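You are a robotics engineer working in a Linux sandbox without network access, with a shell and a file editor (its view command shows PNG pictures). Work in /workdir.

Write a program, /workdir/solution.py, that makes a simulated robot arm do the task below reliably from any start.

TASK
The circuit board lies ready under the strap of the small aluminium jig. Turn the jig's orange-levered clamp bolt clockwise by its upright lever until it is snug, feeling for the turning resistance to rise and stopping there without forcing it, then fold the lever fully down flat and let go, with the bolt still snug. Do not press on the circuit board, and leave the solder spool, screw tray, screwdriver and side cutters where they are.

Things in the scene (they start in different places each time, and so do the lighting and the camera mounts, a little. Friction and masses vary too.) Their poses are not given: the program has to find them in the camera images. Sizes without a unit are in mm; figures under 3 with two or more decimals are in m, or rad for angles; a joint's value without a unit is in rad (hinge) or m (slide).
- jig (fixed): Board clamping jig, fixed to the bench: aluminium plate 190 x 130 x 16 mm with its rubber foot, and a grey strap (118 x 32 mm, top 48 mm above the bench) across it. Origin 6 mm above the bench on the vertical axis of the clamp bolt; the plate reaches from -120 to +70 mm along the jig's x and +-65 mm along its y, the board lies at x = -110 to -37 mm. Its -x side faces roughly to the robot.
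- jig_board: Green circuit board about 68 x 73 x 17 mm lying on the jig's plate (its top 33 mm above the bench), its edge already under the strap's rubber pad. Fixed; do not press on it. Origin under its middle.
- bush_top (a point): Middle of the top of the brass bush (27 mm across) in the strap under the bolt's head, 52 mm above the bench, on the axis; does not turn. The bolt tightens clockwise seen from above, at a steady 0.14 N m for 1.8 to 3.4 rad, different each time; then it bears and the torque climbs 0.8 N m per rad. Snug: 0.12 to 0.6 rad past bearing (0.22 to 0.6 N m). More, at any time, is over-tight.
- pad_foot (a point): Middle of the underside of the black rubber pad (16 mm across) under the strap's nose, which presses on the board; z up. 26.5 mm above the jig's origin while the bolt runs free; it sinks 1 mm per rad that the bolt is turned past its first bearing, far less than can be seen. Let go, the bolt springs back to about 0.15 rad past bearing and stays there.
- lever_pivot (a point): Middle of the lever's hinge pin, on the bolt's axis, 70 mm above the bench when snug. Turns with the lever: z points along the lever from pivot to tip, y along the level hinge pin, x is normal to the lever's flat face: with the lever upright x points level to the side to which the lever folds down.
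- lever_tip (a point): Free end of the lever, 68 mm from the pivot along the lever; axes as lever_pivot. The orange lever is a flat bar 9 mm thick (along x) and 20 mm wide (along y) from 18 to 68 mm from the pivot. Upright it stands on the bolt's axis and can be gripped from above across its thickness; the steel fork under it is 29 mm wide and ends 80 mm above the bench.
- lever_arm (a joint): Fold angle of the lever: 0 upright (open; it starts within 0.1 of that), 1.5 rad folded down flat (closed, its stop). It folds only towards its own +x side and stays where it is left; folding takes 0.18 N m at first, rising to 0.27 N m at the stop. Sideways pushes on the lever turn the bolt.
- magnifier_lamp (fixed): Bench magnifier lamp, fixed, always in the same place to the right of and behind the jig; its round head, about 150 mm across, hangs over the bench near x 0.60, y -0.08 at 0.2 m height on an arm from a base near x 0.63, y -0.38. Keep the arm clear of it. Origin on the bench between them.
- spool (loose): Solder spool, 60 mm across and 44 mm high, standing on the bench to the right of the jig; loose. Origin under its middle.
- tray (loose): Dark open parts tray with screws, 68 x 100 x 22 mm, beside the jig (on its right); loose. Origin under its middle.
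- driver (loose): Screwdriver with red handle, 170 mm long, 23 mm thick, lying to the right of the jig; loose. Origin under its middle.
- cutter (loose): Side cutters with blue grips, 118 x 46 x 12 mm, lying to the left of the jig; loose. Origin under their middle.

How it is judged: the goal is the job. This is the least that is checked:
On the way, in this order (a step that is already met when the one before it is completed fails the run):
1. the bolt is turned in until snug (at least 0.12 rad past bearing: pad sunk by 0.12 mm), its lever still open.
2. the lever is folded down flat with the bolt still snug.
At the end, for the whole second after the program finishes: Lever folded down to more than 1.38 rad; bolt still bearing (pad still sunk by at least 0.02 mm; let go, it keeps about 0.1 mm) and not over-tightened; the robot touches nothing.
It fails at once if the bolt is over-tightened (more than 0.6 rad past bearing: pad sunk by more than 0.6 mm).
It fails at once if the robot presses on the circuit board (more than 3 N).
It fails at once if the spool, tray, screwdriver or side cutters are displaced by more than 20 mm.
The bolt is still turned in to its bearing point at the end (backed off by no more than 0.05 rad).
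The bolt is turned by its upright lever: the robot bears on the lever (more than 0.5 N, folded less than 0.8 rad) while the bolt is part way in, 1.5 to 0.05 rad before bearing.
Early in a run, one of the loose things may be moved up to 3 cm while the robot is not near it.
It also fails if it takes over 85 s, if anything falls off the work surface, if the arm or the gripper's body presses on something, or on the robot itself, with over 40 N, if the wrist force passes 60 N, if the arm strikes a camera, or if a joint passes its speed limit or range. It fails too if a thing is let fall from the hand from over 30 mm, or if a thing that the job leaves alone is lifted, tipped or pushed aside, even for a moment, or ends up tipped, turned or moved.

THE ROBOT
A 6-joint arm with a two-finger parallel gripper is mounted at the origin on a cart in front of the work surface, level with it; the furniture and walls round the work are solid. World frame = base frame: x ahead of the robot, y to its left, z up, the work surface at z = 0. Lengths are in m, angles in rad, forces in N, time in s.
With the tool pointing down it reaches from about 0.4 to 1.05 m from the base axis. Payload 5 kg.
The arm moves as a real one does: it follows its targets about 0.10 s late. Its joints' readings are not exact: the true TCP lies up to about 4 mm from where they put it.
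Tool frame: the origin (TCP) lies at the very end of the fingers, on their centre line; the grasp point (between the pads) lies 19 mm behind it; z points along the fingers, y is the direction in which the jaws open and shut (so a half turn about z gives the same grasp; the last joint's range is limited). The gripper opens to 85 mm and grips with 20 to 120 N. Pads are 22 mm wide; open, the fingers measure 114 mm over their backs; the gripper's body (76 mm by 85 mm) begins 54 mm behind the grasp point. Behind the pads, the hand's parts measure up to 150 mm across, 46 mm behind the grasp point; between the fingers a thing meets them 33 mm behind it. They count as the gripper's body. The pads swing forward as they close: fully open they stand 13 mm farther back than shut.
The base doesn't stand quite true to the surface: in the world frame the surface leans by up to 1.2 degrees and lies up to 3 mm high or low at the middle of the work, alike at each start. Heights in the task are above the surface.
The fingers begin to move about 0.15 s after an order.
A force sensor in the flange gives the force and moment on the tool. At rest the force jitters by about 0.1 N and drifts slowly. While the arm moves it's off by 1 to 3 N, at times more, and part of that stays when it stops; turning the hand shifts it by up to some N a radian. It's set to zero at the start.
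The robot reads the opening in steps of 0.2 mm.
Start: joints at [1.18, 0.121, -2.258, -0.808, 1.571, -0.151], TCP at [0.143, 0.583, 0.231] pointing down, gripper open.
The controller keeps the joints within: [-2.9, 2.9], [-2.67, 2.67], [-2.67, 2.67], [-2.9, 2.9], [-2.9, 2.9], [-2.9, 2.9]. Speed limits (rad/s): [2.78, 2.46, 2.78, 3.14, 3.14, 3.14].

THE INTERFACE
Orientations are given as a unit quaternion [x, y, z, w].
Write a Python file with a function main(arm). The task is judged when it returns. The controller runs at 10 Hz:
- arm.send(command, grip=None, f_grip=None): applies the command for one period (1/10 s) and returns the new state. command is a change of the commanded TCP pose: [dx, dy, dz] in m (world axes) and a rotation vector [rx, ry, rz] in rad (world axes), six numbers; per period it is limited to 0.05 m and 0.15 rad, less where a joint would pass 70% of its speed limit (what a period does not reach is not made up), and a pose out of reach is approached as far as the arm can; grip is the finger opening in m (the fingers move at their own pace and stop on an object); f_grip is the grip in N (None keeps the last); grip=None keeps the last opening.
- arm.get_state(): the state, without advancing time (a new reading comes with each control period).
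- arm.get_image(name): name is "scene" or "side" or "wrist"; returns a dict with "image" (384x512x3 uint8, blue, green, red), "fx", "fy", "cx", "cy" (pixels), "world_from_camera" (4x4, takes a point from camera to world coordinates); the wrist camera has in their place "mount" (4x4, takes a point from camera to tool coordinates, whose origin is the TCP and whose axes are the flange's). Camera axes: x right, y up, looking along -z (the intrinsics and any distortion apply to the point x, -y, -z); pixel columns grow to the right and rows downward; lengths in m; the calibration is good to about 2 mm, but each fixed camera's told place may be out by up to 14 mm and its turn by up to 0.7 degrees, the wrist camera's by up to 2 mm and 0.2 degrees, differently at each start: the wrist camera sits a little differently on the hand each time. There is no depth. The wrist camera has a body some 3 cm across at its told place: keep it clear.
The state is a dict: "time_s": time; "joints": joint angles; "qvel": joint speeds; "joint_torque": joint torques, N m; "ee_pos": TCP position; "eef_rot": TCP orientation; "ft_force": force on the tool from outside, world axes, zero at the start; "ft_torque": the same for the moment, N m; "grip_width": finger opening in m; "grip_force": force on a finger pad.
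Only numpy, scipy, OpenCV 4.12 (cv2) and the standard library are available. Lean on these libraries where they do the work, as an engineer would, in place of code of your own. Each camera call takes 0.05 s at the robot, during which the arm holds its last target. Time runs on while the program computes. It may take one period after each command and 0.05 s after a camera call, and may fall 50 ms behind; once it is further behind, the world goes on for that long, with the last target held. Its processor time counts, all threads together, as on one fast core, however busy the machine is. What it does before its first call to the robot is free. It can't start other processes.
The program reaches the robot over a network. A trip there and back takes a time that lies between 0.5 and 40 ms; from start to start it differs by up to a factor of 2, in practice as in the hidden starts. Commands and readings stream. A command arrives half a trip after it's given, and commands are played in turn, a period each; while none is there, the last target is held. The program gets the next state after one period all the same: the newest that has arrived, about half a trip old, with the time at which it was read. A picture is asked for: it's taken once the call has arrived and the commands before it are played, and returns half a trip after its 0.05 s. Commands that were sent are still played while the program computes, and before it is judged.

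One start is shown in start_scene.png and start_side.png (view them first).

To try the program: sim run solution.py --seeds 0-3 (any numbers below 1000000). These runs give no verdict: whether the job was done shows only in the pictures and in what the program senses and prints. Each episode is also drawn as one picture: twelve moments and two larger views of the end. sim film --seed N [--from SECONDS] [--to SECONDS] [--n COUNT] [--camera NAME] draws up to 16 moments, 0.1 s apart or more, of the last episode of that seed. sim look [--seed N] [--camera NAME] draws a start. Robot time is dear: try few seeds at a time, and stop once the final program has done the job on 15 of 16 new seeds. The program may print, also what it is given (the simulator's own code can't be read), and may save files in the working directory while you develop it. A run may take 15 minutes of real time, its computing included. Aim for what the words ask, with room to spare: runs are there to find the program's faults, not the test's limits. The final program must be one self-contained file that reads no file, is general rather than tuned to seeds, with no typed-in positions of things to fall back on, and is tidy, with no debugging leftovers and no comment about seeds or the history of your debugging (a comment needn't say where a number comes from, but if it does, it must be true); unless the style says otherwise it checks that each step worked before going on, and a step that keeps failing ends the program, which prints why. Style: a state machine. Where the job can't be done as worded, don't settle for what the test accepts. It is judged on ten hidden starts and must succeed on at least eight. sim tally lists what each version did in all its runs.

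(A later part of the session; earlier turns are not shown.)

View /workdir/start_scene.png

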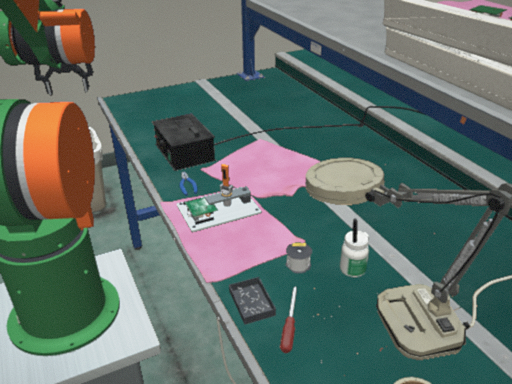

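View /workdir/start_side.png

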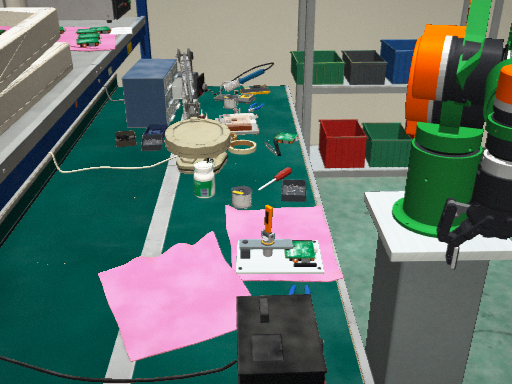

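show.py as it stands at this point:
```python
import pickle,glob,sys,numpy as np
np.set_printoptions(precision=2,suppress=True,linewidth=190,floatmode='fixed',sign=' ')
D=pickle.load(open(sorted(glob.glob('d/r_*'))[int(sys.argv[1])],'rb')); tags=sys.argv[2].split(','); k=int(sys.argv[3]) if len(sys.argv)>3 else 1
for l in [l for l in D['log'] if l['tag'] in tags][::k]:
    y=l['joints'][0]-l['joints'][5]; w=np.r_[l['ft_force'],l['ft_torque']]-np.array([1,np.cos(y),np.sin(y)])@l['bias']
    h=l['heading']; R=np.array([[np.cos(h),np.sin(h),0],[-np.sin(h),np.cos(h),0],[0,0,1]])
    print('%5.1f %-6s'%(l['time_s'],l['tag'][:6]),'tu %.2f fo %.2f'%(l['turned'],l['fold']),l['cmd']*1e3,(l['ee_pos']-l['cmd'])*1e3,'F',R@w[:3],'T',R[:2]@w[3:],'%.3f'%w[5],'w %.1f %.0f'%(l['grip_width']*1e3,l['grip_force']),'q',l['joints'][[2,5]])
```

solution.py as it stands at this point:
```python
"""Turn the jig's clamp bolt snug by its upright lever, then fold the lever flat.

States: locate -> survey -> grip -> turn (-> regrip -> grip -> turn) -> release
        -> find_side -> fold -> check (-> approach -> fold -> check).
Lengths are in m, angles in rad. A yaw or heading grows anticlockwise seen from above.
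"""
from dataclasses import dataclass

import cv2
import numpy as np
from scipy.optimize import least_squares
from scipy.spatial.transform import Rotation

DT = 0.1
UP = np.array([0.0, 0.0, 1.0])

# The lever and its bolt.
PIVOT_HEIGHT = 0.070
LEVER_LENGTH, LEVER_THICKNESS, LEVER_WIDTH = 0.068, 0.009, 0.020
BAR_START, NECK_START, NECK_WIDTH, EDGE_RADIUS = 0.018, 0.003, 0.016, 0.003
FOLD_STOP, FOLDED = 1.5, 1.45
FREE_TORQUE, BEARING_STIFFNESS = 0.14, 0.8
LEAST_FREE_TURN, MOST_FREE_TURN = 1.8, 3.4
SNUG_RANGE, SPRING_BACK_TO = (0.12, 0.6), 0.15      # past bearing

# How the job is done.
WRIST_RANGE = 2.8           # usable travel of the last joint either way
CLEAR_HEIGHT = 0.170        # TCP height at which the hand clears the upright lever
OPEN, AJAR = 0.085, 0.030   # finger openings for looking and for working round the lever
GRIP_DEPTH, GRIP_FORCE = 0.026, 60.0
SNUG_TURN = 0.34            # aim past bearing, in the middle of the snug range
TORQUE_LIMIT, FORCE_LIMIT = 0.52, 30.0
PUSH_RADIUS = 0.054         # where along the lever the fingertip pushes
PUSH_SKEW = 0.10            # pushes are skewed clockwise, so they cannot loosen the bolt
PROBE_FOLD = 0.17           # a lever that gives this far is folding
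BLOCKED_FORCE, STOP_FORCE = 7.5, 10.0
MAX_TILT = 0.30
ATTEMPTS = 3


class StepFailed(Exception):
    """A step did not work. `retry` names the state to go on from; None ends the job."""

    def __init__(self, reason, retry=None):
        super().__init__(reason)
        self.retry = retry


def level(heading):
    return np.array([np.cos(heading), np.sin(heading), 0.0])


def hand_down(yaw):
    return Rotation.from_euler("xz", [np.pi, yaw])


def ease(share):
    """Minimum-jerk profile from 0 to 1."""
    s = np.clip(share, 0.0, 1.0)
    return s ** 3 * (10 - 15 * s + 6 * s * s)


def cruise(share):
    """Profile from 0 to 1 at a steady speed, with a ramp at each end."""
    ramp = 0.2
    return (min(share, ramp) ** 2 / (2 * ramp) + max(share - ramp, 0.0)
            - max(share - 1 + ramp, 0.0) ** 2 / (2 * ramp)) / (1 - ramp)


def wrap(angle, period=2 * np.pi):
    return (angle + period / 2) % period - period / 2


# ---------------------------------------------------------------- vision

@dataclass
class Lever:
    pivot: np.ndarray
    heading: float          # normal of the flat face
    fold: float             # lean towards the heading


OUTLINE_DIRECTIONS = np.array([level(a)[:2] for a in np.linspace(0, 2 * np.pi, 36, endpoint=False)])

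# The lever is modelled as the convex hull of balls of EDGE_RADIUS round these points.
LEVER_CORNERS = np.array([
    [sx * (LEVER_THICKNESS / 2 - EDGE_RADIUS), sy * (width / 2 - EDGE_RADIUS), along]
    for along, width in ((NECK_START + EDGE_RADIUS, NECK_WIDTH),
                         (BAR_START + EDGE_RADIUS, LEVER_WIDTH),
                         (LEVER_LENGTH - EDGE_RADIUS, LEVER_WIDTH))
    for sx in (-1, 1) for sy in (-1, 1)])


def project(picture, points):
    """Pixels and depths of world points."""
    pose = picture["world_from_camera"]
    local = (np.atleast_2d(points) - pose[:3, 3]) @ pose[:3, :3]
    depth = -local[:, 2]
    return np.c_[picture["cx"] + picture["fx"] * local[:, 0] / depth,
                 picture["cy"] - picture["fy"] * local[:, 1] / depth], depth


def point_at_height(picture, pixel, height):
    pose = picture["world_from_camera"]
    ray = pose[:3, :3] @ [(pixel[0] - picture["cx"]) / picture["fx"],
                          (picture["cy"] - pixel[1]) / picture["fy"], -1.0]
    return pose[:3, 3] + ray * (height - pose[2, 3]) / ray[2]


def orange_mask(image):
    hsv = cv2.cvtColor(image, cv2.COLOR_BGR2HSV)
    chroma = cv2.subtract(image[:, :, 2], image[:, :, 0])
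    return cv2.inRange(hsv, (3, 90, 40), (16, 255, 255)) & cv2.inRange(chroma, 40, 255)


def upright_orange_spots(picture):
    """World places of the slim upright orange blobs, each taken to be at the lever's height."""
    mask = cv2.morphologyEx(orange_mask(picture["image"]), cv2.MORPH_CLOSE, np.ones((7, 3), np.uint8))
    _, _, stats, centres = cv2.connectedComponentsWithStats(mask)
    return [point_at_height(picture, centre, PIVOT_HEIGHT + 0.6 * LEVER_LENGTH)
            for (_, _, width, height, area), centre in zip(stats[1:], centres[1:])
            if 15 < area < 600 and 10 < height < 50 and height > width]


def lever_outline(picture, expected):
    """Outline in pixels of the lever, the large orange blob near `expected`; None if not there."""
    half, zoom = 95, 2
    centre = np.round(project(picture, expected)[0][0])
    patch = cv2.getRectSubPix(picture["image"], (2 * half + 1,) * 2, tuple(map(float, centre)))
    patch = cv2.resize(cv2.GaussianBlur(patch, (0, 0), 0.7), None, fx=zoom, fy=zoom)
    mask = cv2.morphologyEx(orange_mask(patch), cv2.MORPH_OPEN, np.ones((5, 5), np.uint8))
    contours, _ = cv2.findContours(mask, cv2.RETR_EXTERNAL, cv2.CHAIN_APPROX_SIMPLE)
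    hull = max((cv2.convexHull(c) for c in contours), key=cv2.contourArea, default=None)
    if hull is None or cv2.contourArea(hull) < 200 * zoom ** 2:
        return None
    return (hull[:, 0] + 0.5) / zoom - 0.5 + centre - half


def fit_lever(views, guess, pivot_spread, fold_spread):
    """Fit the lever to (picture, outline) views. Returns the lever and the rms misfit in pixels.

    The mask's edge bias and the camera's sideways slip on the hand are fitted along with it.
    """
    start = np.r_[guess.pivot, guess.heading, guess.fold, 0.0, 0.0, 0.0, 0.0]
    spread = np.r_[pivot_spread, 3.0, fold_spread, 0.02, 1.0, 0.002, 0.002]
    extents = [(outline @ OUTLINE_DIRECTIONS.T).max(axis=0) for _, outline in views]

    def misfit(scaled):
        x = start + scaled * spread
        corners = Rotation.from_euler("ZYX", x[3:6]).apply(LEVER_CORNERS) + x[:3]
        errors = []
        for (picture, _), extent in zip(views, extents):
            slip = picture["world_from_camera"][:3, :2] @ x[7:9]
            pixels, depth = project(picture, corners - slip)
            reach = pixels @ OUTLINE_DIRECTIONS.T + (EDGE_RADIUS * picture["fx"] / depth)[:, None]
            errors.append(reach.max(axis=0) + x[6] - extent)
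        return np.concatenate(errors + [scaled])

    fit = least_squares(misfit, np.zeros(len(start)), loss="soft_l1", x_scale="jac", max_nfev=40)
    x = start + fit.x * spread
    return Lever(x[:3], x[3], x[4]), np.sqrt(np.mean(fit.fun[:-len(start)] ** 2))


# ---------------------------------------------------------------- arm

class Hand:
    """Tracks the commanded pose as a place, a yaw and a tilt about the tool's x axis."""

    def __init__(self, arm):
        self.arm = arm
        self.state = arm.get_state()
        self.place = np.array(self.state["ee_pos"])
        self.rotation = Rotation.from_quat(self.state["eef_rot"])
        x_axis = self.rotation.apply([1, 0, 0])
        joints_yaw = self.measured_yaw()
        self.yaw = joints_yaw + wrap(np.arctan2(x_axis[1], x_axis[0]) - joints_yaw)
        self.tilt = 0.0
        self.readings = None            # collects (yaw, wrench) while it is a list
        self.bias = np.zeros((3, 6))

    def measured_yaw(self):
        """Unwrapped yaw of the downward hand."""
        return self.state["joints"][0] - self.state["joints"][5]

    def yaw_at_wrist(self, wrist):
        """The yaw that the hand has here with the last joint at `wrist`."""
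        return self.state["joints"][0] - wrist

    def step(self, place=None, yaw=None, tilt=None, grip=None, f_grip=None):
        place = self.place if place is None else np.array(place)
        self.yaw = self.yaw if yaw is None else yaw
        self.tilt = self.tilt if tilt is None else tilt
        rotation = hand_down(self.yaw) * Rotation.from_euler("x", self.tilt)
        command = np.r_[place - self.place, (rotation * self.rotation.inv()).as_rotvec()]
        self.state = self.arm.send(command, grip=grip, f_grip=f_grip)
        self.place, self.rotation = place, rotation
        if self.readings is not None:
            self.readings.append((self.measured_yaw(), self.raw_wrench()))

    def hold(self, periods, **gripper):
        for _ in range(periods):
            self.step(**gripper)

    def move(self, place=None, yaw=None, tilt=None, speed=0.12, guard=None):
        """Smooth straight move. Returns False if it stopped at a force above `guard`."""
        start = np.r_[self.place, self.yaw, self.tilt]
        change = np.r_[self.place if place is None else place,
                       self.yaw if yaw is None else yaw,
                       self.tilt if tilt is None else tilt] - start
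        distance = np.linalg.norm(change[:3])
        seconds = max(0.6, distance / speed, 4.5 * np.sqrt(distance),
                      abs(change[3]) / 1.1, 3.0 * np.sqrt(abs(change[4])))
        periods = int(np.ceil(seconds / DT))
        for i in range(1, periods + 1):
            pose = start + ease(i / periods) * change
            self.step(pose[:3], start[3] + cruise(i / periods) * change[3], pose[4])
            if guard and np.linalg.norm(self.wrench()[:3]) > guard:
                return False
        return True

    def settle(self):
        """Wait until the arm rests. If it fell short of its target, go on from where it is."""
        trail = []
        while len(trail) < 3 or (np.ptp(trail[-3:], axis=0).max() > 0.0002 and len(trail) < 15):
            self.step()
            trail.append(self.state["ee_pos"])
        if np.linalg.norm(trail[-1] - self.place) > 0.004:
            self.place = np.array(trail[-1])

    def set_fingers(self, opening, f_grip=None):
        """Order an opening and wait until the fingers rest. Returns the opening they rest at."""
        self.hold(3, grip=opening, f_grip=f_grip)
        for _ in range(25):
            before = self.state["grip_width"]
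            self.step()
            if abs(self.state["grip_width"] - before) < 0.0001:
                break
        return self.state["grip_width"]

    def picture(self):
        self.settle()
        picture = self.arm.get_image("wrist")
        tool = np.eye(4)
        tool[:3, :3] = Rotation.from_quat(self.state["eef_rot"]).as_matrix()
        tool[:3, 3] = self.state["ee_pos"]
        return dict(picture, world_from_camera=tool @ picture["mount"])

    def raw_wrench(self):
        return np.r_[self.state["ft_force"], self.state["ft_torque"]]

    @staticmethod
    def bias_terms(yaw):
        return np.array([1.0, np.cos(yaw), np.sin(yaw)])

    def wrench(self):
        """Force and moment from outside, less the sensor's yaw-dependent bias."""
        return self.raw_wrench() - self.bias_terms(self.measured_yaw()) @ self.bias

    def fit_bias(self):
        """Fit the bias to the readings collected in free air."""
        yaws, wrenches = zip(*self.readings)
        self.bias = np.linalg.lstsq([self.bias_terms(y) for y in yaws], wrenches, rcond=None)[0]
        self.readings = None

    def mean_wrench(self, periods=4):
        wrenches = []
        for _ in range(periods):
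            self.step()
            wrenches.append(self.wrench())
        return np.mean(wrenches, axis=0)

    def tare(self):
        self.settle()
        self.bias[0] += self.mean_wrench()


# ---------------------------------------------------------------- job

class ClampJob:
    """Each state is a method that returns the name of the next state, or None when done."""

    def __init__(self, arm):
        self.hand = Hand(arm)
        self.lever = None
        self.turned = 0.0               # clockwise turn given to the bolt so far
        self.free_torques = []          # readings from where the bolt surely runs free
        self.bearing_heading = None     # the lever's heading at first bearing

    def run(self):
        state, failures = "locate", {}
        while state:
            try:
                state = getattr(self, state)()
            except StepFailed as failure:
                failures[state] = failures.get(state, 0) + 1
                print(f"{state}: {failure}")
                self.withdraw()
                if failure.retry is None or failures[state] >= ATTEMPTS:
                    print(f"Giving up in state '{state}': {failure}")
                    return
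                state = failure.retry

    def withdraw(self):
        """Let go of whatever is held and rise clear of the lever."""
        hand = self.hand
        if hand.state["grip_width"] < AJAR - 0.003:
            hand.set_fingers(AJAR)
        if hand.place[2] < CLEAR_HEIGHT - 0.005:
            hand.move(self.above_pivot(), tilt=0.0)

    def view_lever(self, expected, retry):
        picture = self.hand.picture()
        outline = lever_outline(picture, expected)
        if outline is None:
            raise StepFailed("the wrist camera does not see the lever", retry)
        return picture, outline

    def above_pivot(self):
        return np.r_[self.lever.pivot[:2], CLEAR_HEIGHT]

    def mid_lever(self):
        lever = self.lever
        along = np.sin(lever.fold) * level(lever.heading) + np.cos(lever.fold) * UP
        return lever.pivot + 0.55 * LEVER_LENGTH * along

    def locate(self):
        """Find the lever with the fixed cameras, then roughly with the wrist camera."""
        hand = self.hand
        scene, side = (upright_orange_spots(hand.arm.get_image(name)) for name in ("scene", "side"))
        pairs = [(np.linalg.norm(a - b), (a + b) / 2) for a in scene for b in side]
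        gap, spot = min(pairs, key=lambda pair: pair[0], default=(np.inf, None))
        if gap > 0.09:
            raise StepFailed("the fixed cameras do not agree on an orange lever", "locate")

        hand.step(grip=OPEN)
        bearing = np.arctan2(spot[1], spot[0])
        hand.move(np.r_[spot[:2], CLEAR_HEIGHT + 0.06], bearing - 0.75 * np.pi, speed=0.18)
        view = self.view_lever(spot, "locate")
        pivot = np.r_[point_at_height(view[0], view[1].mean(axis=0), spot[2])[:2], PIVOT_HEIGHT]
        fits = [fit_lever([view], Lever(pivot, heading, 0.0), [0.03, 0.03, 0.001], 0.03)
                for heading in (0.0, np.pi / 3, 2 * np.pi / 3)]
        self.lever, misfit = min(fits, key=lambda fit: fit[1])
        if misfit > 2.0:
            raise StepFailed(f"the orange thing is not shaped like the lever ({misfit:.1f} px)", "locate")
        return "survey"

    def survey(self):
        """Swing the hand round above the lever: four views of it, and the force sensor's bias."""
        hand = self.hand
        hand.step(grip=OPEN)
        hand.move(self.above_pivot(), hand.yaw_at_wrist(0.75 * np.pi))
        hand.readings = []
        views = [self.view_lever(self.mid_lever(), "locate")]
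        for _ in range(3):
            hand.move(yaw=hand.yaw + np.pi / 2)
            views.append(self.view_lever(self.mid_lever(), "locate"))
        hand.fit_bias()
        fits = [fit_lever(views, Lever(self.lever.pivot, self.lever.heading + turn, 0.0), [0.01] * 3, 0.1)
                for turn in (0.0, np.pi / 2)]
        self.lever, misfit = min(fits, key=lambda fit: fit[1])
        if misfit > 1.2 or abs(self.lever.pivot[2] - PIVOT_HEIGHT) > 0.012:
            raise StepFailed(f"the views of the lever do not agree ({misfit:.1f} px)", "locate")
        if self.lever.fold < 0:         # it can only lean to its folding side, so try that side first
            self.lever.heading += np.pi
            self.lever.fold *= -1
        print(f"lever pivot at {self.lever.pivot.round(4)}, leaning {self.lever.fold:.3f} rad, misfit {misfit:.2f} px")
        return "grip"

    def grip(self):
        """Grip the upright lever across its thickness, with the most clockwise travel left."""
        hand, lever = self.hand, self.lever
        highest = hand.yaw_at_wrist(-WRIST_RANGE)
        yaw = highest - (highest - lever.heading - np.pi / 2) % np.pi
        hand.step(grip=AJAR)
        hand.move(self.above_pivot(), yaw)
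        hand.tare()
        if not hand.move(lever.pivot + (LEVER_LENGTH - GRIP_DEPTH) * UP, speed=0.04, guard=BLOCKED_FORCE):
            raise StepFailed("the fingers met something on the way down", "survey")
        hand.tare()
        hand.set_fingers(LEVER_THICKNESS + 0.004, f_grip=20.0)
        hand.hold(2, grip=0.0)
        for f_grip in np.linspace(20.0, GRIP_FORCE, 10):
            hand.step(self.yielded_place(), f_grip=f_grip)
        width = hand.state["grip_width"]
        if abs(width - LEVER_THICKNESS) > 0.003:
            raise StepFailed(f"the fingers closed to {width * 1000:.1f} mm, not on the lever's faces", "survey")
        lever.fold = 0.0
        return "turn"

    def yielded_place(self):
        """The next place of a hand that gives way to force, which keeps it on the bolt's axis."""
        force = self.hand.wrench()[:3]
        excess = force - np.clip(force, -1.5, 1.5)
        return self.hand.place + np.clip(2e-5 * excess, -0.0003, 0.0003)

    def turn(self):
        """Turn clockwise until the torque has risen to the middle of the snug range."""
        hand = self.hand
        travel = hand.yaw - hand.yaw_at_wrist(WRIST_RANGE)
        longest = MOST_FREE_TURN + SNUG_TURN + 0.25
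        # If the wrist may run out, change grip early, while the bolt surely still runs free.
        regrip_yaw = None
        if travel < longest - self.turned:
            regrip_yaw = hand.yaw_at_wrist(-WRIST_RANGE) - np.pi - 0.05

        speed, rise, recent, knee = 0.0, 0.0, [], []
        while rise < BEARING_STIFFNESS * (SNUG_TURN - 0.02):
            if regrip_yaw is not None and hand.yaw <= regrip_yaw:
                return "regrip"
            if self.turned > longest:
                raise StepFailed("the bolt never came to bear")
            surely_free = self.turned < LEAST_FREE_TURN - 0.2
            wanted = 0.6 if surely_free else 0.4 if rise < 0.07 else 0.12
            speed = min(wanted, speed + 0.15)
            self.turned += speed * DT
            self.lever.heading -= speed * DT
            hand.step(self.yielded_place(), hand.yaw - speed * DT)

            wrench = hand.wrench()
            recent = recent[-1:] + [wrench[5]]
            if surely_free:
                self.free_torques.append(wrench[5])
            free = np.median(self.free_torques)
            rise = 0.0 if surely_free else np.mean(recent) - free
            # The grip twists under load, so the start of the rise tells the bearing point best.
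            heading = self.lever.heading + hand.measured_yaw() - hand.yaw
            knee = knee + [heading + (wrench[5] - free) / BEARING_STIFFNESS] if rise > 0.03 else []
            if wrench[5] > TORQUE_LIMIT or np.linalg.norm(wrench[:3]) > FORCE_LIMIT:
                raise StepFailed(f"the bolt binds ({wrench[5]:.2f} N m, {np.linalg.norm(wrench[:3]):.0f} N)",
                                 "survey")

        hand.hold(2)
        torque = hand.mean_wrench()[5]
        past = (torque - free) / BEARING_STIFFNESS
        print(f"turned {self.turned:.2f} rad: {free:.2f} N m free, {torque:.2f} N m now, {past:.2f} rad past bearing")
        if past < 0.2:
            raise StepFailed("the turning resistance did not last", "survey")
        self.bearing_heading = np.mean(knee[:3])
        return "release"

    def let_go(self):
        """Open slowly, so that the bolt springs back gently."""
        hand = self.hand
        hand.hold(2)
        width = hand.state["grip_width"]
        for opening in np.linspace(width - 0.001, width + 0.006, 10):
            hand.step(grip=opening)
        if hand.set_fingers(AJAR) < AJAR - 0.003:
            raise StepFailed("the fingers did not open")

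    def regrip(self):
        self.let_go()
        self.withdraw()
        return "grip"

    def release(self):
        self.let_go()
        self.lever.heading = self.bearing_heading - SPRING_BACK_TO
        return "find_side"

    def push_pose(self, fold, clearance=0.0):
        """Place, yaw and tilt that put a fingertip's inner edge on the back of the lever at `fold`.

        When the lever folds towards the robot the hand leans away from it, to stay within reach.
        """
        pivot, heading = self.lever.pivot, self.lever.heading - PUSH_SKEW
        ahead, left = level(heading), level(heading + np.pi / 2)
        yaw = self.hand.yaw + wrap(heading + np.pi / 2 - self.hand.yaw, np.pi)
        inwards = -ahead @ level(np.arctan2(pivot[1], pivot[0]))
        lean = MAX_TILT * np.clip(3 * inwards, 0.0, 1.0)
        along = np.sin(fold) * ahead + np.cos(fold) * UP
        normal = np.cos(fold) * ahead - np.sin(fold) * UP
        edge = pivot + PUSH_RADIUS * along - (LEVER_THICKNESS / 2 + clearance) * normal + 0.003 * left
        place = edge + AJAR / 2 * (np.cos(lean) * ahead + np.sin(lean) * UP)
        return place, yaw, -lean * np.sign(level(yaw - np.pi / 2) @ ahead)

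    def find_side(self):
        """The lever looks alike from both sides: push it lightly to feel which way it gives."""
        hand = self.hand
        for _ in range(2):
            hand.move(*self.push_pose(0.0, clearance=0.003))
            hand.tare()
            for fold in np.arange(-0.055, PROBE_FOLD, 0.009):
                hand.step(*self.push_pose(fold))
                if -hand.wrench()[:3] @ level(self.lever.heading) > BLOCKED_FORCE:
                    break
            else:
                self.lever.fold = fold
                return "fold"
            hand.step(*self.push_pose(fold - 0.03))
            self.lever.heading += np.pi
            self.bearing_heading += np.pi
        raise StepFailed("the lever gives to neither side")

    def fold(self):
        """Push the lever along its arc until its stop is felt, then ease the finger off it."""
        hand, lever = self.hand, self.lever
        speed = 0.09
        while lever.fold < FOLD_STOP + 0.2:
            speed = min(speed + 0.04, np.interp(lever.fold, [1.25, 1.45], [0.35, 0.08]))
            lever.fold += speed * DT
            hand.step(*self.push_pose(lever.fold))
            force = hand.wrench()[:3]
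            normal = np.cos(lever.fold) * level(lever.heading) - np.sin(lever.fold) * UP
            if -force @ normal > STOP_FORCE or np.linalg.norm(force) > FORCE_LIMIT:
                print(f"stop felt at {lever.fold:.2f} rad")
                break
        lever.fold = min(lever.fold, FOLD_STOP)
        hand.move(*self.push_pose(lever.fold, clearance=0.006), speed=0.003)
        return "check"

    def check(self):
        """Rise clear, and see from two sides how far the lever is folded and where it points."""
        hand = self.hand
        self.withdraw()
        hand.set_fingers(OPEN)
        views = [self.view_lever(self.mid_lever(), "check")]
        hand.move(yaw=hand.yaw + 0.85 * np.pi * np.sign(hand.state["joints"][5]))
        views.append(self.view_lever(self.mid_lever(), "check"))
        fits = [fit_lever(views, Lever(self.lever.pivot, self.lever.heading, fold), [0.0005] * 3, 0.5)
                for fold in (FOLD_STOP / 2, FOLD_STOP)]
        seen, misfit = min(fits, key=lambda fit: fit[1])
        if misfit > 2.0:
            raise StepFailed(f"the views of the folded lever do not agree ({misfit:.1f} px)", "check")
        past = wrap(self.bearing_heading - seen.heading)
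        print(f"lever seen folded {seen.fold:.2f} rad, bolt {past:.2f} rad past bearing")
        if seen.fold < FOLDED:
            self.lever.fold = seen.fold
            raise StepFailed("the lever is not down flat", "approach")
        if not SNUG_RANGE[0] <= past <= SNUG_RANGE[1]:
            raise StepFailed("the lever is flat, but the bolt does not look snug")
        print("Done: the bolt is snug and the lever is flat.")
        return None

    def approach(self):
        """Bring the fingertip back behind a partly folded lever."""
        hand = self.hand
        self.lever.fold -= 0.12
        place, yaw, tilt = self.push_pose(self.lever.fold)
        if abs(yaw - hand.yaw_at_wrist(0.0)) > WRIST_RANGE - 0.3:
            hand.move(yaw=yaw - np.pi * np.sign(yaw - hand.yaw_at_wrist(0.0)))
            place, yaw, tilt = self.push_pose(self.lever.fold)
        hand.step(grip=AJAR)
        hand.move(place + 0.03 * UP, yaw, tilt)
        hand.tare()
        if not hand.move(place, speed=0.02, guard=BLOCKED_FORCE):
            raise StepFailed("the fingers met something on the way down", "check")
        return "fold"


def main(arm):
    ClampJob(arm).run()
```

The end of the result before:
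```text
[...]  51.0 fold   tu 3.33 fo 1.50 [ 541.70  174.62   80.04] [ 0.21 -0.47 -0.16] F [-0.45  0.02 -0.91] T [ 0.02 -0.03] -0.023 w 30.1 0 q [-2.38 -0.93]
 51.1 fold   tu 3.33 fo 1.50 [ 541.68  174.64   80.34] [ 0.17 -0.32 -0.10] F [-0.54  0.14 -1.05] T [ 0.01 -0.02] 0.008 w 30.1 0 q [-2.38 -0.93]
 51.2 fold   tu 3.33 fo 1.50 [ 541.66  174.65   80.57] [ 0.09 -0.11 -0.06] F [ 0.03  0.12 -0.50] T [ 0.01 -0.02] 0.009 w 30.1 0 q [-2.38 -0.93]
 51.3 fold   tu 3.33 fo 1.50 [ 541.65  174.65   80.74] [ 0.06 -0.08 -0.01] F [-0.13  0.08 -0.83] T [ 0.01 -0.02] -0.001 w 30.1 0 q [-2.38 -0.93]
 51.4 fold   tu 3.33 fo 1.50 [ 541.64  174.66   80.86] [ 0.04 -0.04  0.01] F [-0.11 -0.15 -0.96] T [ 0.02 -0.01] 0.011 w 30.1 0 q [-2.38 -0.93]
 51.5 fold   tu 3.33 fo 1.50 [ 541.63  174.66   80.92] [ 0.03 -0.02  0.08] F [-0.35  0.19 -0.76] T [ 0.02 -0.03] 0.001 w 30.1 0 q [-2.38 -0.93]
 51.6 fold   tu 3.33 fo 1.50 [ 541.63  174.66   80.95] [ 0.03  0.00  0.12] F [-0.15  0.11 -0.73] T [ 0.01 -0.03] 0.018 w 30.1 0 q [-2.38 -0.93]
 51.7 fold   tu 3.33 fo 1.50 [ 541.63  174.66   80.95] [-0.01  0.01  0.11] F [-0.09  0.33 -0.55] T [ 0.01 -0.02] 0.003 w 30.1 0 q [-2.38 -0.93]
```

```bash
cd /workdir; python3 - <<'E'
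s=open('solution.py').read()
def rep(a,b):
    global s
    assert s.count(a)==1,a
    s=s.replace(a,b)
rep("FOLD_STOP, FOLDED = 1.5, 1.45","FOLD_STOP, FOLDED = 1.5, 1.42")
rep("speed=0.003)","speed=0.004)")
rep("ATTEMPTS = 3","SIGHT_ERROR = 0.02          # of the bolt's angle, as the camera tells it\nATTEMPTS, LAST_RETRY_TIME = 3, 66.0")
rep("# How the job is done.","# The jig stands to the left of the fixed lamp's head, within the arm's reach.\nLAMP_LEFT_EDGE, REACH = -0.005, (0.40, 1.05)\n\n# How the job is done.")
rep("if failure.retry is None or failures[state] >= ATTEMPTS:","late = self.hand.state[\"time_s\"] > LAST_RETRY_TIME\n                if failure.retry is None or failures[state] >= ATTEMPTS or late:")
rep("if not SNUG_RANGE[0] <= past <= SNUG_RANGE[1]:","if not SNUG_RANGE[0] - SIGHT_ERROR <= past <= SNUG_RANGE[1]:")
rep('''    return [point_at_height(picture, centre, PIVOT_HEIGHT + 0.6 * LEVER_LENGTH)
            for (_, _, width, height, area), centre in zip(stats[1:], centres[1:])
            if 15 < area < 600 and 10 < height < 50 and height > width]
''','''    spots = [point_at_height(picture, centre, PIVOT_HEIGHT + 0.6 * LEVER_LENGTH)
             for (_, _, width, height, area), centre in zip(stats[1:], centres[1:])
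             if 15 < area < 600 and 10 < height < 50 and height > width]
    return [spot for spot in spots if spot[1] > LAMP_LEFT_EDGE and REACH[0] < np.hypot(*spot[:2]) < REACH[1]]
''')
open('solution.py','w').write(s)
E
cat > a7.py <<'E'
from solution import *
import pickle,glob
np.set_printoptions(precision=3,suppress=True,linewidth=200)
P=[pickle.load(open(f,'rb')) for f in sorted(glob.glob('d/p0*'))]
for D in P: print([[p[:2] for p in upright_orange_spots(D[n])] for n in('scene','side')])
for g,o in((.6,0),(1.4,0),(.7,60),(.55,90)):
    print(g,o,[ ''.join(str(len(upright_orange_spots(dict(D[n],image=cv2.convertScaleAbs(D[n]['image'],alpha=g,beta=o))))) for n in('scene','side')) for D in P])
E
python3 a7.py
cat > t2.txt <<'E'

def _turn(s):
    s.bearing_heading=s.lever.heading+.15; return "release"
_fold=ClampJob.fold; _n=[0]
def _f(s):
    global FOLD_STOP
    _n[0]+=1
    if _n[0]==1: FOLD_STOP=0.7
    r=_fold(s); FOLD_STOP=1.5; return r
ClampJob.turn=_turn; ClampJob.fold=_f
E
cat solution.py t2.txt wrap.txt > dev.py; sim run dev.py --seeds 2; python3 show.py -1 find_side,fold,approach 5 | cut -c1-170
```

```text
[[array([0.467, 0.215])], [array([0.462, 0.224])]]
[[array([0.479, 0.16 ])], [array([0.47 , 0.188])]]
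[[array([0.443, 0.165])], [array([0.465, 0.203])]]
[[array([0.473, 0.169])], [array([0.483, 0.175])]]
[[array([0.469, 0.195])], [array([0.48 , 0.221])]]
[[array([0.478, 0.173])], [array([0.495, 0.192])]]
[[array([0.482, 0.198])], [array([0.476, 0.192])]]
[[array([0.467, 0.208])], [array([0.474, 0.227])]]
[[array([0.461, 0.202])], [array([0.448, 0.203])]]
[[array([0.482, 0.231])], [array([0.492, 0.267])]]
[[array([0.5 , 0.16])], [array([0.491, 0.177])]]
[[array([0.425, 0.156])], [array([0.465, 0.166])]]
0.6 0 ['11', '11', '11', '11', '11', '11', '11', '11', '11', '11', '11', '11']
1.4 0 ['11', '11', '11', '11', '11', '11', '11', '11', '11', '11', '11', '11']
0.7 60 ['11', '01', '11', '11', '11', '01', '11', '11', '11', '11', '11', '11']
0.55 90 ['11', '01', '11', '01', '11', '01', '01', '01', '01', '01', '21', '11']
seed 2: ran (52.28 s)
  peaks (forces smoothed over 0.04 s; joint_speed as a share of its limit): {'wrist_N': 14.4, 'joint_speed': 0.42}
  printed:
    lever pivot at [0.4505 0.1533 0.0694], leaning 0.074 rad, misfit 0.34 px
    lever seen folded 0.90 rad, bolt 0.25 rad past bearing
    check: the lever is not down flat
    stop felt at 1.50 rad
    lever seen folded 1.51 rad, bolt 0.26 rad past bearing
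    Done: the bolt is snug and the lever is flat.
    /workdir/d/r_1799218134630.pkl
seed 2 drawn, picture: /workdir/pics/film_23_2.png
1 run
 19.3 find_s tu 0.00 fo 0.00 [ 450.44  153.33  111.49] [ 0.05  0.01  0.07] F [-0.11  0.37 -0.11] T [ 0.01  0.02] 0.009 w 30.1 0 q [-2.63 -1.14]
 19.8 find_s tu 0.00 fo 0.00 [ 448.67  153.29  115.38] [ 0.04  0.07 -1.80] F [-0.61  0.08 -0.41] T [-0.01  0.02] -0.001 w 30.1 0 q [-2.61 -1.13]
 20.3 find_s tu 0.00 fo 0.00 [ 444.80  153.21  123.89] [ 1.60  0.06  0.18] F [-0.31 -0.30 -1.70] T [ 0.00  0.12] 0.002 w 30.1 0 q [-2.53 -1.13]
 20.8 find_s tu 0.00 fo 0.00 [ 443.03  153.17  127.78] [ 0.78 -0.05  0.81] F [-0.81  0.00 -1.25] T [ 0.02  0.17] -0.001 w 30.1 0 q [-2.47 -1.13]
 21.3 find_s tu 0.00 fo 0.00 [ 443.01  153.17  127.81] [ 0.01  0.06  0.26] F [-0.29  0.37 -1.22] T [ 0.03  0.18] -0.004 w 30.1 0 q [-2.47 -1.12]
 21.8 find_s tu 0.00 fo 0.00 [ 442.53  153.37  127.55] [ 0.40 -0.18  0.19] F [-0.22  0.16  0.21] T [ 0.01 -0.00] 0.002 w 30.1 0 q [-2.47 -1.12]
 22.3 find_s tu 0.00 fo 0.00 [ 440.29  154.30  127.81] [ 0.57 -0.32  0.14] F [-0.29  0.07  0.32] T [-0.00  0.02] 0.006 w 30.1 0 q [-2.47 -1.12]
 22.8 find_s tu 0.00 fo 0.00 [ 438.04  155.23  127.96] [ 0.66 -0.25  0.25] F [-3.69  1.02  0.04] T [ 0.04  0.66] 0.005 w 30.1 2 q [-2.48 -1.12]
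 23.3 find_s tu 0.00 fo 0.00 [ 435.79  156.17  128.00] [ 0.48 -0.17  0.18] F [-4.00  1.14  1.09] T [ 0.18  0.64] 0.055 w 30.1 2 q [-2.48 -1.12]
 23.8 find_s tu 0.00 fo 0.00 [ 433.54  157.10  127.93] [ 0.48 -0.18  0.20] F [-3.61  1.66  1.89] T [ 0.30  0.63] 0.070 w 30.1 2 q [-2.49 -1.12]
 36.5 approa tu 0.00 fo 0.78 [ 450.47  153.33  170.00] [-0.14 -0.02  0.07] F [ 0.47  0.33  0.59] T [-0.03 -0.19] -0.009 w 84.9 0 q [-2.61  1.63]
 37.0 approa tu 0.00 fo 0.78 [ 443.25  155.82  166.18] [ 2.15 -1.31  0.84] F [ 0.21 -0.44  0.74] T [-0.04 -0.17] 0.004 w 30.1 0 q [-2.60  1.71]
 37.5 approa tu 0.00 fo 0.78 [ 419.72  163.93  153.73] [ 4.45 -1.08  2.99] F [-0.54  0.49  1.02] T [-0.04 -0.08] 0.007 w 30.1 0 q [-2.56  1.88]
 38.0 approa tu 0.00 fo 0.78 [ 404.65  169.12  145.76] [ 1.40 -0.37  0.92] F [-0.34 -0.04  2.19] T [-0.00 -0.00] 0.009 w 30.1 0 q [-2.53  2.02]
 38.5 approa tu 0.00 fo 0.78 [ 404.02  169.34  145.42] [ 0.22  0.04  0.31] F [-0.30  0.41  1.30] T [-0.00  0.02] 0.024 w 30.1 0 q [-2.54  2.06]
 39.0 approa tu 0.00 fo 0.78 [ 404.02  169.34  145.42] [ 0.04 -0.00  0.17] F [-0.64  0.44  1.25] T [-0.00  0.03] -0.011 w 30.1 0 q [-2.54  2.06]
 39.5 approa tu 0.00 fo 0.78 [ 404.02  169.34  140.02] [ 0.28  0.06  2.79] F [ 0.20 -0.01  0.05] T [-0.00  0.01] 0.014 w 30.1 0 q [-2.54  2.06]
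 40.0 approa tu 0.00 fo 0.78 [ 404.02  169.34  123.68] [-0.18  0.01  2.87] F [ 0.17 -0.15 -0.13] T [-0.02  0.00] 0.006 w 30.1 0 q [-2.55  2.06]
 40.5 approa tu 0.00 fo 0.78 [ 404.02  169.34  115.49] [-0.03  0.01  0.51] F [ 0.24 -0.07 -0.11] T [ 0.00  0.01] -0.017 w 30.1 0 q [-2.56  2.06]
```

View /workdir/pics/film_23_2.png

```bash
cd /workdir; python3 - <<'E'
import pickle,glob,numpy as np
L=pickle.load(open(sorted(glob.glob('d/r_*'))[-1],'rb'))['log']; Q=np.array([l['joints'] for l in L]); print(Q.min(0),Q.max(0))
E
```

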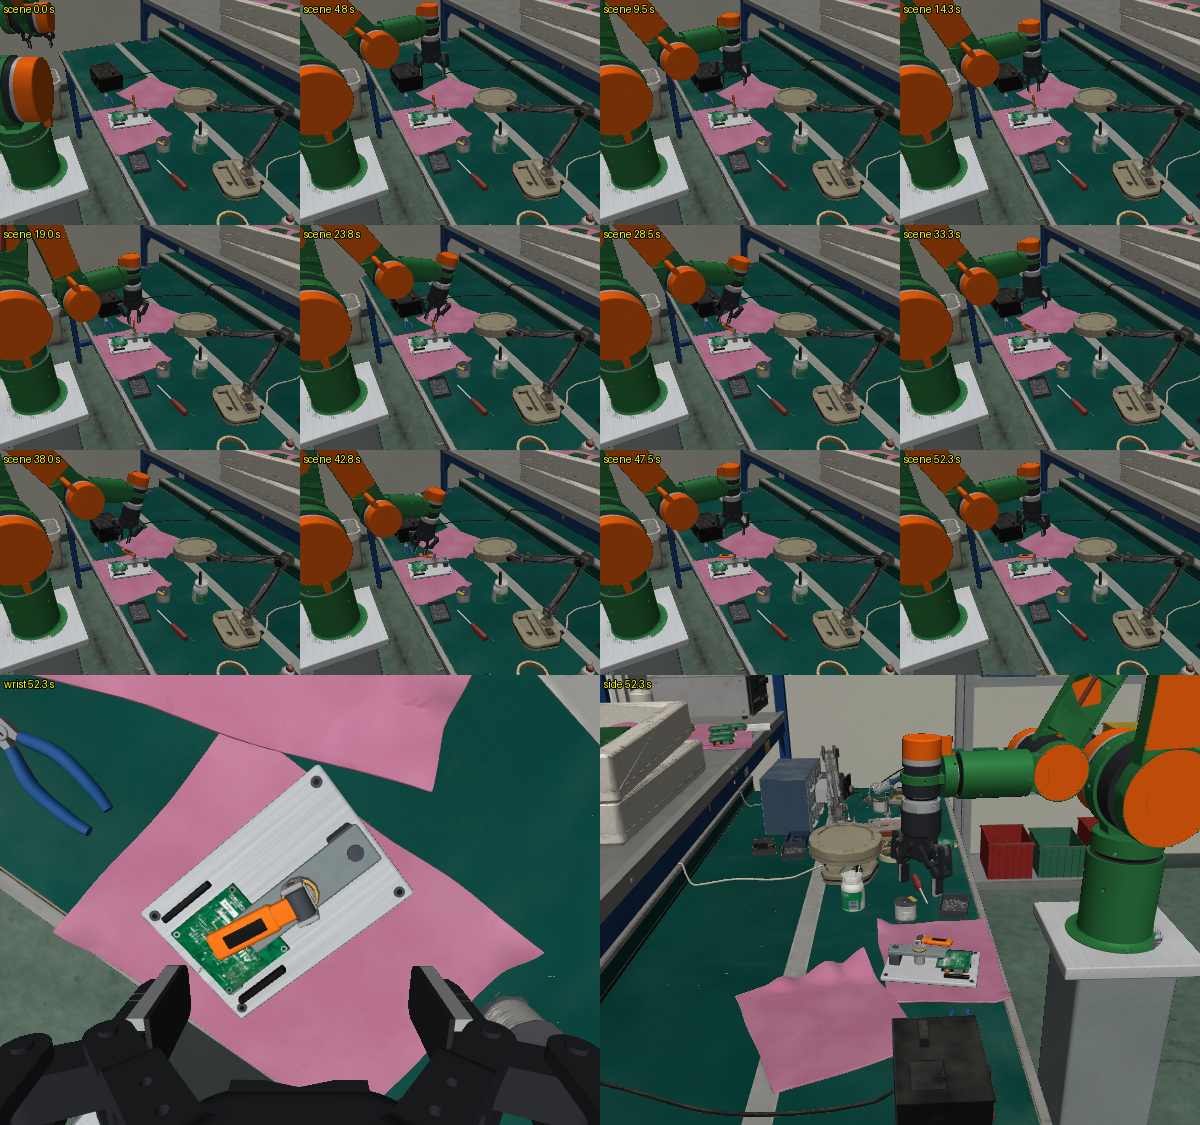

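```text
[ 0.07175734 -0.21009725 -2.63037487 -1.35516526  1.5703529  -2.41375671] [ 1.17988786  0.29549242 -2.25808147 -0.66116314  1.71915108  2.29876228]
```

```bash
cd /workdir; python3 - <<'E'
s=open('solution.py').read()
i=s.index("        pairs = [("); j=s.index("        hand.step(grip=OPEN)\n        bearing")
s=s[:i]+'''        agreed = [(a + b) / 2 for a in scene for b in side if np.linalg.norm(a - b) < 0.09]
        spots = agreed or scene + side      # glare may blind one of the cameras
        if not spots:
            raise StepFailed("the fixed cameras do not see an orange lever", "locate")
        spot = spots[self.failures["locate"] % len(spots)]

'''+s[j:]
s=s.replace('''state, failures = "locate", {}''','''state = "locate"''').replace("failures[state] = failures.get(state, 0) + 1","self.failures[state] += 1").replace("or failures[state] >=","or self.failures[state] >=")
s=s.replace("        self.lever = None\n","        self.failures = Counter()\n        self.lever = None\n").replace("from dataclasses","from collections import Counter\nfrom dataclasses")
open('solution.py','w').write(s)
E
sed -n '1,50p;255,500p' solution.py; sim run solution.py --seeds 100-103 | grep -v drawn
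```

```text
"""Turn the jig's clamp bolt snug by its upright lever, then fold the lever flat.

States: locate -> survey -> grip -> turn (-> regrip -> grip -> turn) -> release
        -> find_side -> fold -> check (-> approach -> fold -> check).
Lengths are in m, angles in rad. A yaw or heading grows anticlockwise seen from above.
"""
from collections import Counter
from dataclasses import dataclass

import cv2
import numpy as np
from scipy.optimize import least_squares
from scipy.spatial.transform import Rotation

DT = 0.1
UP = np.array([0.0, 0.0, 1.0])

# The lever and its bolt.
PIVOT_HEIGHT = 0.070
LEVER_LENGTH, LEVER_THICKNESS, LEVER_WIDTH = 0.068, 0.009, 0.020
BAR_START, NECK_START, NECK_WIDTH, EDGE_RADIUS = 0.018, 0.003, 0.016, 0.003
FOLD_STOP, FOLDED = 1.5, 1.42
FREE_TORQUE, BEARING_STIFFNESS = 0.14, 0.8
LEAST_FREE_TURN, MOST_FREE_TURN = 1.8, 3.4
SNUG_RANGE, SPRING_BACK_TO = (0.12, 0.6), 0.15      # past bearing

# The jig stands to the left of the fixed lamp's head, within the arm's reach.
LAMP_LEFT_EDGE, REACH = -0.005, (0.40, 1.05)

# How the job is done.
WRIST_RANGE = 2.8           # usable travel of the last joint either way
CLEAR_HEIGHT = 0.170        # TCP height at which the hand clears the upright lever
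OPEN, AJAR = 0.085, 0.030   # finger openings for looking and for working round the lever
GRIP_DEPTH, GRIP_FORCE = 0.026, 60.0
SNUG_TURN = 0.34            # aim past bearing, in the middle of the snug range
TORQUE_LIMIT, FORCE_LIMIT = 0.52, 30.0
PUSH_RADIUS = 0.054         # where along the lever the fingertip pushes
PUSH_SKEW = 0.10            # pushes are skewed clockwise, so they cannot loosen the bolt
PROBE_FOLD = 0.17           # a lever that gives this far is folding
BLOCKED_FORCE, STOP_FORCE = 7.5, 10.0
MAX_TILT = 0.30
SIGHT_ERROR = 0.02          # of the bolt's angle, as the camera tells it
ATTEMPTS, LAST_RETRY_TIME = 3, 66.0


class StepFailed(Exception):
    """A step did not work. `retry` names the state to go on from; None ends the job."""

    def __init__(self, reason, retry=None):
        super().__init__(reason)
        return np.r_[self.state["ft_force"], self.state["ft_torque"]]

    @staticmethod
    def bias_terms(yaw):
        return np.array([1.0, np.cos(yaw), np.sin(yaw)])

    def wrench(self):
        """Force and moment from outside, less the sensor's yaw-dependent bias."""
        return self.raw_wrench() - self.bias_terms(self.measured_yaw()) @ self.bias

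    def fit_bias(self):
        """Fit the bias to the readings collected in free air."""
        yaws, wrenches = zip(*self.readings)
        self.bias = np.linalg.lstsq([self.bias_terms(y) for y in yaws], wrenches, rcond=None)[0]
        self.readings = None

    def mean_wrench(self, periods=4):
        wrenches = []
        for _ in range(periods):
            self.step()
            wrenches.append(self.wrench())
        return np.mean(wrenches, axis=0)

    def tare(self):
        self.settle()
        self.bias[0] += self.mean_wrench()


# ---------------------------------------------------------------- job

class ClampJob:
    """Each state is a method that returns the name of the next state, or None when done."""

    def __init__(self, arm):
        self.hand = Hand(arm)
        self.failures = Counter()
        self.lever = None
        self.turned = 0.0               # clockwise turn given to the bolt so far
        self.free_torques = []          # readings from where the bolt surely runs free
        self.bearing_heading = None     # the lever's heading at first bearing

    def run(self):
        state = "locate"
        while state:
            try:
                state = getattr(self, state)()
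            except StepFailed as failure:
                self.failures[state] += 1
                print(f"{state}: {failure}")
                self.withdraw()
                late = self.hand.state["time_s"] > LAST_RETRY_TIME
                if failure.retry is None or self.failures[state] >= ATTEMPTS or late:
                    print(f"Giving up in state '{state}': {failure}")
                    return
                state = failure.retry

    def withdraw(self):
        """Let go of whatever is held and rise clear of the lever."""
        hand = self.hand
        if hand.state["grip_width"] < AJAR - 0.003:
            hand.set_fingers(AJAR)
        if hand.place[2] < CLEAR_HEIGHT - 0.005:
            hand.move(self.above_pivot(), tilt=0.0)

    def view_lever(self, expected, retry):
        picture = self.hand.picture()
        outline = lever_outline(picture, expected)
        if outline is None:
            raise StepFailed("the wrist camera does not see the lever", retry)
        return picture, outline

    def above_pivot(self):
        return np.r_[self.lever.pivot[:2], CLEAR_HEIGHT]

    def mid_lever(self):
        lever = self.lever
        along = np.sin(lever.fold) * level(lever.heading) + np.cos(lever.fold) * UP
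        return lever.pivot + 0.55 * LEVER_LENGTH * along

    def locate(self):
        """Find the lever with the fixed cameras, then roughly with the wrist camera."""
        hand = self.hand
        scene, side = (upright_orange_spots(hand.arm.get_image(name)) for name in ("scene", "side"))
        agreed = [(a + b) / 2 for a in scene for b in side if np.linalg.norm(a - b) < 0.09]
        spots = agreed or scene + side      # glare may blind one of the cameras
        if not spots:
            raise StepFailed("the fixed cameras do not see an orange lever", "locate")
        spot = spots[self.failures["locate"] % len(spots)]

        hand.step(grip=OPEN)
        bearing = np.arctan2(spot[1], spot[0])
        hand.move(np.r_[spot[:2], CLEAR_HEIGHT + 0.06], bearing - 0.75 * np.pi, speed=0.18)
        view = self.view_lever(spot, "locate")
        pivot = np.r_[point_at_height(view[0], view[1].mean(axis=0), spot[2])[:2], PIVOT_HEIGHT]
        fits = [fit_lever([view], Lever(pivot, heading, 0.0), [0.03, 0.03, 0.001], 0.03)
                for heading in (0.0, np.pi / 3, 2 * np.pi / 3)]
        self.lever, misfit = min(fits, key=lambda fit: fit[1])
        if misfit > 2.0:
            raise StepFailed(f"the orange thing is not shaped like the lever ({misfit:.1f} px)", "locate")
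        return "survey"

    def survey(self):
        """Swing the hand round above the lever: four views of it, and the force sensor's bias."""
        hand = self.hand
        hand.step(grip=OPEN)
        hand.move(self.above_pivot(), hand.yaw_at_wrist(0.75 * np.pi))
        hand.readings = []
        views = [self.view_lever(self.mid_lever(), "locate")]
        for _ in range(3):
            hand.move(yaw=hand.yaw + np.pi / 2)
            views.append(self.view_lever(self.mid_lever(), "locate"))
        hand.fit_bias()
        fits = [fit_lever(views, Lever(self.lever.pivot, self.lever.heading + turn, 0.0), [0.01] * 3, 0.1)
                for turn in (0.0, np.pi / 2)]
        self.lever, misfit = min(fits, key=lambda fit: fit[1])
        if misfit > 1.2 or abs(self.lever.pivot[2] - PIVOT_HEIGHT) > 0.012:
            raise StepFailed(f"the views of the lever do not agree ({misfit:.1f} px)", "locate")
        if self.lever.fold < 0:         # it can only lean to its folding side, so try that side first
            self.lever.heading += np.pi
            self.lever.fold *= -1
        print(f"lever pivot at {self.lever.pivot.round(4)}, leaning {self.lever.fold:.3f} rad, misfit {misfit:.2f} px")
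        return "grip"

    def grip(self):
        """Grip the upright lever across its thickness, with the most clockwise travel left."""
        hand, lever = self.hand, self.lever
        highest = hand.yaw_at_wrist(-WRIST_RANGE)
        yaw = highest - (highest - lever.heading - np.pi / 2) % np.pi
        hand.step(grip=AJAR)
        hand.move(self.above_pivot(), yaw)
        hand.tare()
        if not hand.move(lever.pivot + (LEVER_LENGTH - GRIP_DEPTH) * UP, speed=0.04, guard=BLOCKED_FORCE):
            raise StepFailed("the fingers met something on the way down", "survey")
        hand.tare()
        hand.set_fingers(LEVER_THICKNESS + 0.004, f_grip=20.0)
        hand.hold(2, grip=0.0)
        for f_grip in np.linspace(20.0, GRIP_FORCE, 10):
            hand.step(self.yielded_place(), f_grip=f_grip)
        width = hand.state["grip_width"]
        if abs(width - LEVER_THICKNESS) > 0.003:
            raise StepFailed(f"the fingers closed to {width * 1000:.1f} mm, not on the lever's faces", "survey")
        lever.fold = 0.0
        return "turn"

    def yielded_place(self):
        """The next place of a hand that gives way to force, which keeps it on the bolt's axis."""
        force = self.hand.wrench()[:3]
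        excess = force - np.clip(force, -1.5, 1.5)
        return self.hand.place + np.clip(2e-5 * excess, -0.0003, 0.0003)

    def turn(self):
        """Turn clockwise until the torque has risen to the middle of the snug range."""
        hand = self.hand
        travel = hand.yaw - hand.yaw_at_wrist(WRIST_RANGE)
        longest = MOST_FREE_TURN + SNUG_TURN + 0.25
        # If the wrist may run out, change grip early, while the bolt surely still runs free.
        regrip_yaw = None
        if travel < longest - self.turned:
            regrip_yaw = hand.yaw_at_wrist(-WRIST_RANGE) - np.pi - 0.05

        speed, rise, recent, knee = 0.0, 0.0, [], []
        while rise < BEARING_STIFFNESS * (SNUG_TURN - 0.02):
            if regrip_yaw is not None and hand.yaw <= regrip_yaw:
                return "regrip"
            if self.turned > longest:
                raise StepFailed("the bolt never came to bear")
            surely_free = self.turned < LEAST_FREE_TURN - 0.2
            wanted = 0.6 if surely_free else 0.4 if rise < 0.07 else 0.12
            speed = min(wanted, speed + 0.15)
            self.turned += speed * DT
            self.lever.heading -= speed * DT
            hand.step(self.yielded_place(), hand.yaw - speed * DT)

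            wrench = hand.wrench()
            recent = recent[-1:] + [wrench[5]]
            if surely_free:
                self.free_torques.append(wrench[5])
            free = np.median(self.free_torques)
            rise = 0.0 if surely_free else np.mean(recent) - free
            # The grip twists under load, so the start of the rise tells the bearing point best.
            heading = self.lever.heading + hand.measured_yaw() - hand.yaw
            knee = knee + [heading + (wrench[5] - free) / BEARING_STIFFNESS] if rise > 0.03 else []
            if wrench[5] > TORQUE_LIMIT or np.linalg.norm(wrench[:3]) > FORCE_LIMIT:
                raise StepFailed(f"the bolt binds ({wrench[5]:.2f} N m, {np.linalg.norm(wrench[:3]):.0f} N)",
                                 "survey")

        hand.hold(2)
        torque = hand.mean_wrench()[5]
        past = (torque - free) / BEARING_STIFFNESS
        print(f"turned {self.turned:.2f} rad: {free:.2f} N m free, {torque:.2f} N m now, {past:.2f} rad past bearing")
        if past < 0.2:
            raise StepFailed("the turning resistance did not last", "survey")
        self.bearing_heading = np.mean(knee[:3])
        return "release"

    def let_go(self):
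        """Open slowly, so that the bolt springs back gently."""
        hand = self.hand
        hand.hold(2)
        width = hand.state["grip_width"]
        for opening in np.linspace(width - 0.001, width + 0.006, 10):
            hand.step(grip=opening)
        if hand.set_fingers(AJAR) < AJAR - 0.003:
            raise StepFailed("the fingers did not open")

    def regrip(self):
        self.let_go()
        self.withdraw()
        return "grip"

    def release(self):
        self.let_go()
        self.lever.heading = self.bearing_heading - SPRING_BACK_TO
        return "find_side"

    def push_pose(self, fold, clearance=0.0):
        """Place, yaw and tilt that put a fingertip's inner edge on the back of the lever at `fold`.

        When the lever folds towards the robot the hand leans away from it, to stay within reach.
        """
        pivot, heading = self.lever.pivot, self.lever.heading - PUSH_SKEW
        ahead, left = level(heading), level(heading + np.pi / 2)
        yaw = self.hand.yaw + wrap(heading + np.pi / 2 - self.hand.yaw, np.pi)
        inwards = -ahead @ level(np.arctan2(pivot[1], pivot[0]))
        lean = MAX_TILT * np.clip(3 * inwards, 0.0, 1.0)
        along = np.sin(fold) * ahead + np.cos(fold) * UP
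        normal = np.cos(fold) * ahead - np.sin(fold) * UP
        edge = pivot + PUSH_RADIUS * along - (LEVER_THICKNESS / 2 + clearance) * normal + 0.003 * left
        place = edge + AJAR / 2 * (np.cos(lean) * ahead + np.sin(lean) * UP)
        return place, yaw, -lean * np.sign(level(yaw - np.pi / 2) @ ahead)

    def find_side(self):
        """The lever looks alike from both sides: push it lightly to feel which way it gives."""
        hand = self.hand
        for _ in range(2):
            hand.move(*self.push_pose(0.0, clearance=0.003))
            hand.tare()
            for fold in np.arange(-0.055, PROBE_FOLD, 0.009):
                hand.step(*self.push_pose(fold))
                if -hand.wrench()[:3] @ level(self.lever.heading) > BLOCKED_FORCE:
                    break
            else:
                self.lever.fold = fold
                return "fold"
            hand.step(*self.push_pose(fold - 0.03))
            self.lever.heading += np.pi
seed 100: ran (43.48 s)
  peaks (forces smoothed over 0.04 s; joint_speed as a share of its limit): {'wrist_N': 14.21, 'joint_speed': 0.43}
  printed:
    lever pivot at [0.482  0.1829 0.0684], leaning 0.055 rad, misfit 0.53 px
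    turned 2.23 rad: 0.15 N m free, 0.42 N m now, 0.34 rad past bearing
    stop felt at 1.51 rad
    lever seen folded 1.53 rad, bolt 0.12 rad past bearing
    Done: the bolt is snug and the lever is flat.
seed 101: ran (52.67 s)
  peaks (forces smoothed over 0.04 s; joint_speed as a share of its limit): {'wrist_N': 13.14, 'joint_speed': 0.42}
  printed:
    lever pivot at [0.4879 0.1589 0.0695], leaning 0.009 rad, misfit 0.30 px
    turned 3.20 rad: 0.13 N m free, 0.39 N m now, 0.32 rad past bearing
    stop felt at 1.59 rad
    lever seen folded 1.56 rad, bolt 0.13 rad past bearing
    Done: the bolt is snug and the lever is flat.
seed 102: ran (59.48 s)
  peaks (forces smoothed over 0.04 s; joint_speed as a share of its limit): {'wrist_N': 12.53, 'joint_speed': 0.43}
  printed:
    lever pivot at [0.4449 0.1817 0.0682], leaning 0.062 rad, misfit 0.39 px
    turned 3.57 rad: 0.15 N m free, 0.43 N m now, 0.34 rad past bearing
    stop felt at 1.49 rad
    lever seen folded 1.55 rad, bolt 0.11 rad past bearing
    Done: the bolt is snug and the lever is flat.
seed 103: ran (59.87 s)
  peaks (forces smoothed over 0.04 s; joint_speed as a share of its limit): {'wrist_N': 13.34, 'joint_speed': 0.43}
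  printed:
    lever pivot at [0.4523 0.1467 0.0672], leaning 0.097 rad, misfit 1.12 px
    turned 3.77 rad: 0.15 N m free, 0.41 N m now, 0.32 rad past bearing
    stop felt at 1.53 rad
    lever seen folded 1.54 rad, bolt 0.13 rad past bearing
    Done: the bolt is snug and the lever is flat.
4 run
```

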